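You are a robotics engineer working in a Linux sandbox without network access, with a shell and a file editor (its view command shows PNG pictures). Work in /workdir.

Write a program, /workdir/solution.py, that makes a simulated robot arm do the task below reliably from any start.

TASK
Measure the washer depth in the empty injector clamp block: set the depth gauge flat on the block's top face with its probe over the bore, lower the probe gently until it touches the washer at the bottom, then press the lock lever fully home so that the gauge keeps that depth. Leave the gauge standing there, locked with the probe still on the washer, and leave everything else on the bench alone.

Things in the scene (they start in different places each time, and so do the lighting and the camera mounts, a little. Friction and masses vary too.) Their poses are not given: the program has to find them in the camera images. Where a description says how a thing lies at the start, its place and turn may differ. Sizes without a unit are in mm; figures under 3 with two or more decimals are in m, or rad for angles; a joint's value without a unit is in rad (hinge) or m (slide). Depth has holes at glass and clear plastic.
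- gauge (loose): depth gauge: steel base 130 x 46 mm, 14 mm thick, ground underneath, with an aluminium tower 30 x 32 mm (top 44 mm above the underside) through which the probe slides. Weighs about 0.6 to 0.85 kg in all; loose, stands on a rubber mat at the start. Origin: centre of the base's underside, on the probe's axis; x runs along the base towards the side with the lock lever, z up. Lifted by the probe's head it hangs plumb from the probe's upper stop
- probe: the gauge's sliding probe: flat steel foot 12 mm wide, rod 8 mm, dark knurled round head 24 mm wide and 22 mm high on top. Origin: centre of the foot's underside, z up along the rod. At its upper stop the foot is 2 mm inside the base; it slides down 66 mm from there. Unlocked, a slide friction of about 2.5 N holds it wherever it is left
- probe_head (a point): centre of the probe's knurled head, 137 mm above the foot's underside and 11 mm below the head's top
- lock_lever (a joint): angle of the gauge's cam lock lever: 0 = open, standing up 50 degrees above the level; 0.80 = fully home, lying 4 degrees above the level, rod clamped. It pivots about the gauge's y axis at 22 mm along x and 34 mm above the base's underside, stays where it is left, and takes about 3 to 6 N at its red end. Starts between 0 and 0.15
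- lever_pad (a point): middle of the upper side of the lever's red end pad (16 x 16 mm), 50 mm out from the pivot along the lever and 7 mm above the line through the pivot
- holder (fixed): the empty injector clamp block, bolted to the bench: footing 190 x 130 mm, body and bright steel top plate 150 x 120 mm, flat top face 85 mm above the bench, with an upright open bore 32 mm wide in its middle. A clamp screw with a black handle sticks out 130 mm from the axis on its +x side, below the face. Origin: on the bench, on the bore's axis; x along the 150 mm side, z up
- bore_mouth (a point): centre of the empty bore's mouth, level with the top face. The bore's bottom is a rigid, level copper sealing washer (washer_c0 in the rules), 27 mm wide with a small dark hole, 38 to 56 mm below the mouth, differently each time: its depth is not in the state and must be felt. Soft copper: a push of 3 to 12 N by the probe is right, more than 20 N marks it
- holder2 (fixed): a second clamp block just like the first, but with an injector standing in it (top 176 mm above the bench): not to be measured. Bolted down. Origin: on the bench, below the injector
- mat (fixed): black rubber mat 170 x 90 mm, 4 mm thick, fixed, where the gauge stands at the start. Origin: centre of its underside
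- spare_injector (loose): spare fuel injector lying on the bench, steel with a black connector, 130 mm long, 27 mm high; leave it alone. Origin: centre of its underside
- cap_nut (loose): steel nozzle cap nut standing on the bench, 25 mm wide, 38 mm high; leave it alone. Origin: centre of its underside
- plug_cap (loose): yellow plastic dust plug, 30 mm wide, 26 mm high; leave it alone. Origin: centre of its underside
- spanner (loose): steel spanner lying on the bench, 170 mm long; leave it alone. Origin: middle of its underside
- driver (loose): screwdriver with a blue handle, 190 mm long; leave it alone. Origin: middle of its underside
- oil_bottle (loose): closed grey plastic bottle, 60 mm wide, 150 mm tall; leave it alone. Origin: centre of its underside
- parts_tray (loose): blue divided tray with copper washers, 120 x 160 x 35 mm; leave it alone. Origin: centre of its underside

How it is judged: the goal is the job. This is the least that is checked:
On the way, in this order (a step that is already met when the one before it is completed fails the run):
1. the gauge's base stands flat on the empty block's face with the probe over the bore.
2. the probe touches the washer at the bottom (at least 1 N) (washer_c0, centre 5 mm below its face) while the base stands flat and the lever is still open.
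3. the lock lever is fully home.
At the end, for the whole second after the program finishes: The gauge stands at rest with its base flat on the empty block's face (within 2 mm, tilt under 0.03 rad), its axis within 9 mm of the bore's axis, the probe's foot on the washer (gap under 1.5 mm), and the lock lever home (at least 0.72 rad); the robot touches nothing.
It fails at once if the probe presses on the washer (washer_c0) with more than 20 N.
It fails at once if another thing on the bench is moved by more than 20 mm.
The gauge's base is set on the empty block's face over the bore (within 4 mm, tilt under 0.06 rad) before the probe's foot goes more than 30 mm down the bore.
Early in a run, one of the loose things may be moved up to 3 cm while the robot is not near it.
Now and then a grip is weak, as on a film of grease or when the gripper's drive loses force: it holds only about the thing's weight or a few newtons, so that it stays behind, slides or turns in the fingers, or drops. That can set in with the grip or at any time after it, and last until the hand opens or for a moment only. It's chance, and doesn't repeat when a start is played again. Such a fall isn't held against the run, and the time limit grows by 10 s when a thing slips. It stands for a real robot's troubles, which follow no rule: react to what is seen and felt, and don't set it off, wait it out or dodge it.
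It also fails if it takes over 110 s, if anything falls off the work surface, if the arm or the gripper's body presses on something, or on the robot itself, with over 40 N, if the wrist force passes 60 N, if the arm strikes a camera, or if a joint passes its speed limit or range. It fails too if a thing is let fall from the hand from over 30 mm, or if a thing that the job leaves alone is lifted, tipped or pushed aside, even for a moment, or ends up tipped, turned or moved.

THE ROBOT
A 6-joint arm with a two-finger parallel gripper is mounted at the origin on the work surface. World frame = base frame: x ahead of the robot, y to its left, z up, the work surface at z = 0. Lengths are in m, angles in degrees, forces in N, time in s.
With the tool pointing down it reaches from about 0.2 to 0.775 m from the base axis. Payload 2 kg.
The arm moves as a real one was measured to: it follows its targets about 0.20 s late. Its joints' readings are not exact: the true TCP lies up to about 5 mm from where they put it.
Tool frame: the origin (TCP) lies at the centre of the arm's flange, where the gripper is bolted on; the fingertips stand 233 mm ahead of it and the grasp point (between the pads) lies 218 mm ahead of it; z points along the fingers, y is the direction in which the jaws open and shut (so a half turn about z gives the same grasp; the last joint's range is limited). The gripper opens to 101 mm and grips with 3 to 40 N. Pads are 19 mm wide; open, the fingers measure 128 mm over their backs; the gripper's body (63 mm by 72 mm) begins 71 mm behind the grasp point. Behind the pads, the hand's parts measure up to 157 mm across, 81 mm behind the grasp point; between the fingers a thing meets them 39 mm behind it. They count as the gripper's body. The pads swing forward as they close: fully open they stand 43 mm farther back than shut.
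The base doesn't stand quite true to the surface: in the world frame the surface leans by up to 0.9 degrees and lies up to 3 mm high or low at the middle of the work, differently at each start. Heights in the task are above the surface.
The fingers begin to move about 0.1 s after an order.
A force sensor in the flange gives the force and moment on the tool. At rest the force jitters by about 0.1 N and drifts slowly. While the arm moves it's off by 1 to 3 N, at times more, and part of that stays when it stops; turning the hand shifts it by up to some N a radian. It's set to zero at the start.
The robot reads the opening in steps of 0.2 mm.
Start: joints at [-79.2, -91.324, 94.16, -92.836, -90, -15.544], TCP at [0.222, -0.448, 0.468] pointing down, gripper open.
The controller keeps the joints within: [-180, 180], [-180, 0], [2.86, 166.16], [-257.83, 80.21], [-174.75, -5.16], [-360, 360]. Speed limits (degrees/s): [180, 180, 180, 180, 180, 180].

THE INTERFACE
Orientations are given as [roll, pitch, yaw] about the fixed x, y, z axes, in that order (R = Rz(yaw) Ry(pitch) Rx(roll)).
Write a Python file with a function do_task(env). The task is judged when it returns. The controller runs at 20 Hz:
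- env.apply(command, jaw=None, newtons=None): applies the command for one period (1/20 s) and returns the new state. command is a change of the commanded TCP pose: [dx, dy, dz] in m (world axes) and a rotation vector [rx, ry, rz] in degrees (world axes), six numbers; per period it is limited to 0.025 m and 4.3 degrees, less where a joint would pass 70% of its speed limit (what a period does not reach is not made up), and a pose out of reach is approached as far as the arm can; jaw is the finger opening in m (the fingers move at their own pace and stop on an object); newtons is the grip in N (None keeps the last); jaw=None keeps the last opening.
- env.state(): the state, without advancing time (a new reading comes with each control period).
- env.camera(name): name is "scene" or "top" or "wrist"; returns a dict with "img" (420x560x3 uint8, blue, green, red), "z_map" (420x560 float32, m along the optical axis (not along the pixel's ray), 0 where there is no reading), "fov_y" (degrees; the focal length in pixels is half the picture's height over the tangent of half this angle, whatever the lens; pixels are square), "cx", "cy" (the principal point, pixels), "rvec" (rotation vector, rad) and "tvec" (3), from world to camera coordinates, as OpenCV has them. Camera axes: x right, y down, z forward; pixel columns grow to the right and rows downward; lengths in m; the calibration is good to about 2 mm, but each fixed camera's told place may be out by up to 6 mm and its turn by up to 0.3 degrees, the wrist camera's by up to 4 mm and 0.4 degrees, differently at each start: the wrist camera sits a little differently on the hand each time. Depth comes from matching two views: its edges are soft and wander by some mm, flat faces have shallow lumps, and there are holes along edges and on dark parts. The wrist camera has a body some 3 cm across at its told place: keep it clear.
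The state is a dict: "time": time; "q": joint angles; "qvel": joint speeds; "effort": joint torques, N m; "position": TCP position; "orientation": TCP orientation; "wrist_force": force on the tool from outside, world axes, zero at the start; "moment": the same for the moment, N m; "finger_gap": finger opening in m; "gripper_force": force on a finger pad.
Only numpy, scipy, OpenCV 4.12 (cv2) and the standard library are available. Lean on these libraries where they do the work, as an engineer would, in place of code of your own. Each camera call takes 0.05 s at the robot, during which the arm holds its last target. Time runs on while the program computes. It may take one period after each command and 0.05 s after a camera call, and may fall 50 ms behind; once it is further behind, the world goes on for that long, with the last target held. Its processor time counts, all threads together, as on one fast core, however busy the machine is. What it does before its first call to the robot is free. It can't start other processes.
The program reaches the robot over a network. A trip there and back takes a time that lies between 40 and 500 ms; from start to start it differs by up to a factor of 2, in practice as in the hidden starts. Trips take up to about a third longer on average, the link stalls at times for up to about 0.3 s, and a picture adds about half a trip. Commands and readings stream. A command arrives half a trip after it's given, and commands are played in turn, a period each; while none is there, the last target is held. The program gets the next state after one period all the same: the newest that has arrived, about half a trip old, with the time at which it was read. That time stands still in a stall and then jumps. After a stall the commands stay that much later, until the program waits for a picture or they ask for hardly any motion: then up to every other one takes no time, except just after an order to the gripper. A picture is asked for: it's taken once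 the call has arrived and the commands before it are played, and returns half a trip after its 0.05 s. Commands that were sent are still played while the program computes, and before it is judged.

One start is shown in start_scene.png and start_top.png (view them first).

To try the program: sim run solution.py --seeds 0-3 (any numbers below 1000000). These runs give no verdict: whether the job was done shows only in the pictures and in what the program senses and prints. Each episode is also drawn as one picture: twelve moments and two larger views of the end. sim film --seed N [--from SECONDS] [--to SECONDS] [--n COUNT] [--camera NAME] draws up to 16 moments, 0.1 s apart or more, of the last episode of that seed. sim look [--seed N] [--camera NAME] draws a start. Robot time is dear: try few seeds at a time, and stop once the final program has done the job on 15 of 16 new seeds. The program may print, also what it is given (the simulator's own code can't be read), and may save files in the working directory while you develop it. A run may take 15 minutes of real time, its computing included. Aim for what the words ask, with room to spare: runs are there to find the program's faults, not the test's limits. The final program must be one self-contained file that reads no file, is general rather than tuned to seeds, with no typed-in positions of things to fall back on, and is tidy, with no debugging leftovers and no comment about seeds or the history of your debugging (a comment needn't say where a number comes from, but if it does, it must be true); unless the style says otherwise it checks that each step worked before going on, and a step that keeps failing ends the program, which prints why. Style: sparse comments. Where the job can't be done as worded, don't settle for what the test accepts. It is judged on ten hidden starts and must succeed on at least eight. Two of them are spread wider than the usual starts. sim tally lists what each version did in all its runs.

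View /workdir/start_scene.png

View /workdir/start_top.png

```bash
cd /workdir; ls -la; sim --help; sim run --help; sim film --help; sim look --help; python3 -V; nproc
```

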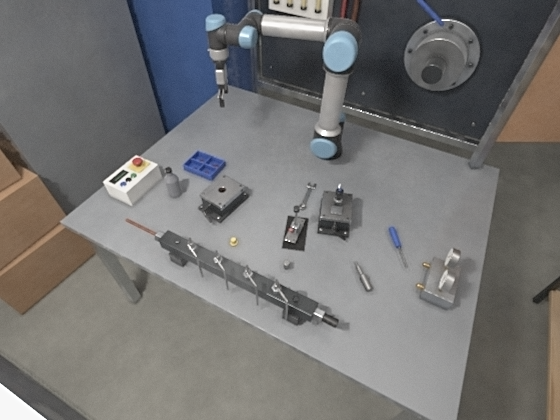

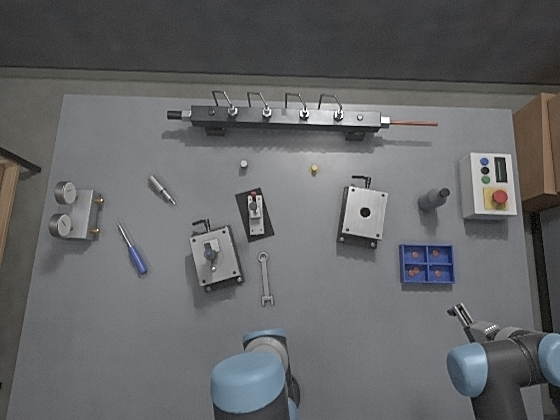

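```text
total 640
drwxr-xr-x  3 agent agent   4096 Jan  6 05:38 .
drwxr-xr-x 23 root  root    4096 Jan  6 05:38 ..
drwxr-xr-x  2 agent agent   4096 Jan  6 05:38 pics
-rw-r--r--  1 agent agent 318296 Jan  1  1970 start_scene.png
-rw-r--r--  1 agent agent 323194 Jan  1  1970 start_top.png
usage: sim [-h] {run,look,film,tally} ...

positional arguments:
  {run,look,film,tally}

options:
  -h, --help            show this help message and exit
usage: sim run [-h] [--seeds SEEDS] [--film] program

positional arguments:
  program

options:
  -h, --help     show this help message and exit
  --seeds SEEDS
  --film
usage: sim film [-h] [--seed SEED] [--from START] [--to STOP] [--n N]
                [--camera CAMERA]

options:
  -h, --help       show this help message and exit
  --seed SEED
  --from START
  --to STOP
  --n N
  --camera CAMERA
usage: sim look [-h] [--seed SEED] [--camera CAMERA]

options:
  -h, --help       show this help message and exit
  --seed SEED
  --camera CAMERA
Python 3.13.15
4
```

```bash
cd /workdir; mkdir -p data; cat > cap.py <<'E'
import pickle, time, numpy as np
def do_task(env):
    d={'s':env.state()}
    for n in ('top','scene','wrist'):
        d[n]=env.camera(n); print(n, env.state()['time'], {k:v for k,v in d[n].items() if k not in('img','z_map')})
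    print(d['s'])
    pickle.dump(d,open('data/cap_%d.pkl'%(time.time()*1000),'wb'))
E
sim run cap.py --seeds 0-3; ls data pics; sim tally
```

```text
seed 0: ran (3.19 s)
  peaks (forces smoothed over 0.04 s; joint_speed as a share of its limit): {'wrist_N': 0.02, 'joint_speed': 0.0}
  printed:
    top 0.425 {'fov_y': 58.34951374287308, 'cx': 276.64954472476364, 'cy': 206.09289833631672, 'rvec': array([ 2.07565397, -2.13034532,  0.22115006]), 'tvec': array([0.01592414, 0.56537421, 1.12985508])}
    scene 1.1 {'fov_y': 62.159092099111334, 'cx': 283.1375467367922, 'cy': 209.10838640948432, 'rvec': array([ 1.38775876,  2.26792252, -0.79632552]), 'tvec': array([ 0.22426354, -0.3119416 ,  1.7809972 ])}
    wrist 1.6583 {'fov_y': 55.212459080492586, 'cx': 279.375403275246, 'cy': 211.18527878732687, 'rvec': array([-0.68495756,  2.92227935,  0.56651408]), 'tvec': array([-0.01837498,  0.3893252 ,  0.59699838])}
    {'time': 0.0, 'q': array([-79.2001852 , -91.32374297,  94.15988405, -92.83635155,
           -90.00021046, -15.54480335]), 'qvel': array([ 0.05956235, -0.0325461 , -0.12416726, -0.03922287, -0.07376394,
           -0.00762584]), 'effort': array([-1.52279209e-01, -2.10444377e+01, -2.25351993e+01, -2.41490775e+00,
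            6.21331000e-03,  1.54227202e-03]), 'position': array([ 0.22188664, -0.44806145,  0.46849387]), 'orientation': array([ 1.79999741e+02, -1.46359473e-04, -6.36553819e+01]), 'wrist_force': array([0., 0., 0.]), 'moment': array([-5.28448430e-05, -7.43543824e-04,  4.49777392e-04]), 'gripper_force': 0.0, 'finger_gap': 0.100746}
seed 1: ran (2.92 s)
  peaks (forces smoothed over 0.04 s; joint_speed as a share of its limit): {'wrist_N': 0.02, 'joint_speed': 0.0}
  printed:
    top 0.3583 {'fov_y': 58.34951374287308, 'cx': 276.64954472476364, 'cy': 206.09289833631672, 'rvec': array([ 2.06423447, -2.14922308,  0.22087818]), 'tvec': array([0.03967543, 0.56180252, 1.15368552])}
    scene 0.8917 {'fov_y': 62.159092099111334, 'cx': 283.1375467367922, 'cy': 209.10838640948432, 'rvec': array([ 1.41289245,  2.22620555, -0.81163515]), 'tvec': array([ 0.20323751, -0.32280631,  1.75628363])}
    wrist 1.4 {'fov_y': 55.212459080492586, 'cx': 279.375403275246, 'cy': 211.18527878732687, 'rvec': array([-0.68495743,  2.92227935,  0.5665143 ]), 'tvec': array([-0.01837417,  0.38932438,  0.59700166])}
    {'time': 0.0, 'q': array([-79.2001852 , -91.32374297,  94.15988405, -92.83635155,
           -90.00021046, -15.5441158 ]), 'qvel': array([-0.01203721,  0.02493777, -0.08458663,  0.00234637,  0.12647043,
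            0.0918577 ]), 'effort': array([ 2.50392588e-01, -2.13278934e+01, -2.25147168e+01, -2.40297293e+00,
            3.39082739e-02,  3.41878316e-03]), 'position': array([ 0.22188664, -0.44806145,  0.46849387]), 'orientation': array([ 1.79999741e+02, -1.46362583e-04, -6.36560694e+01]), 'wrist_force': array([0., 0., 0.]), 'moment': array([0.0086181 , 0.00574507, 0.00324739]), 'gripper_force': 0.0, 'finger_gap': 0.100746}
seed 2: ran (2.72 s)
  peaks (forces smoothed over 0.04 s; joint_speed as a share of its limit): {'wrist_N': 0.04, 'joint_speed': 0.0}
  printed:
    top 0.3167 {'fov_y': 58.34951374287308, 'cx': 276.64954472476364, 'cy': 206.09289833631672, 'rvec': array([ 1.99488177, -2.20839914,  0.24011315]), 'tvec': array([0.06003213, 0.56496477, 1.15071181])}
    scene 0.7917 {'fov_y': 62.159092099111334, 'cx': 283.1375467367922, 'cy': 209.10838640948432, 'rvec': array([ 1.4078424 ,  2.26312858, -0.818119  ]), 'tvec': array([ 0.24299435, -0.32840655,  1.77899724])}
    wrist 1.2667 {'fov_y': 55.212459080492586, 'cx': 279.375403275246, 'cy': 211.18527878732687, 'rvec': array([-0.68495728,  2.92227935,  0.56651426]), 'tvec': array([-0.01837123,  0.38931952,  0.59700346])}
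    {'time': 0.0, 'q': array([-79.19949765, -91.32374297,  94.15988405, -92.83635155,
           -90.00021046, -15.5441158 ]), 'qvel': array([-0.04097964, -0.0510929 ,  0.09883669,  0.04406224,  0.10333389,
           -0.10715461]), 'effort': array([-2.46388064e-01, -2.09900445e+01, -2.25390872e+01, -2.41742649e+00,
            8.00317803e-04, -2.65348339e-03]), 'position': array([ 0.22189202, -0.44805879,  0.46849387]), 'orientation': array([ 1.79999741e+02, -1.46362583e-04, -6.36553819e+01]), 'wrist_force': array([0., 0., 0.]), 'moment': array([-0.0001323 ,  0.00125202,  0.00094414]), 'gripper_force': 0.0, 'finger_gap': 0.100746}
seed 3: ran (2.7 s)
  peaks (forces smoothed over 0.04 s; joint_speed as a share of its limit): {'wrist_N': 0.02, 'joint_speed': 0.0}
  printed:
    top 0.35 {'fov_y': 58.34951374287308, 'cx': 276.64954472476364, 'cy': 206.09289833631672, 'rvec': array([ 2.13085039, -2.08424571,  0.20452463]), 'tvec': array([0.01627712, 0.54466998, 1.15696888])}
    scene 0.7917 {'fov_y': 62.159092099111334, 'cx': 283.1375467367922, 'cy': 209.10838640948432, 'rvec': array([ 1.41774169,  2.27008214, -0.80688114]), 'tvec': array([ 0.24297033, -0.33339604,  1.76925713])}
    wrist 1.2083 {'fov_y': 55.212459080492586, 'cx': 279.375403275246, 'cy': 211.18527878732687, 'rvec': array([-0.68495778,  2.92227912,  0.56651442]), 'tvec': array([-0.0183738 ,  0.38932327,  0.59700025])}
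    {'time': 0.0, 'q': array([-79.2001852 , -91.32374297,  94.15988405, -92.83635155,
           -90.00021046, -15.5441158 ]), 'qvel': array([-0.0546459 ,  0.06021139,  0.00722677,  0.04499771, -0.02904452,
           -0.04888795]), 'effort': array([-3.46538781e-01, -2.13422221e+01, -2.25165015e+01, -2.39881623e+00,
           -1.57471238e-02, -5.79113581e-04]), 'position': array([ 0.22188664, -0.44806145,  0.46849387]), 'orientation': array([ 1.79999741e+02, -1.46362583e-04, -6.36560694e+01]), 'wrist_force': array([0., 0., 0.]), 'moment': array([-0.00678455,  0.00106265,  0.00517203]), 'gripper_force': 0.0, 'finger_gap': 0.100746}
4 run
data:
cap_1799213946025.pkl
cap_1799213946190.pkl
cap_1799213946318.pkl
cap_1799213946474.pkl

pics:
version 1, cap.py: 4 runs, on seeds 0-3; peak wrist force 0 N, highest fall 0 mm, largest shift of a thing to be left alone 0 mm
The program as it stands hasn't run.
```

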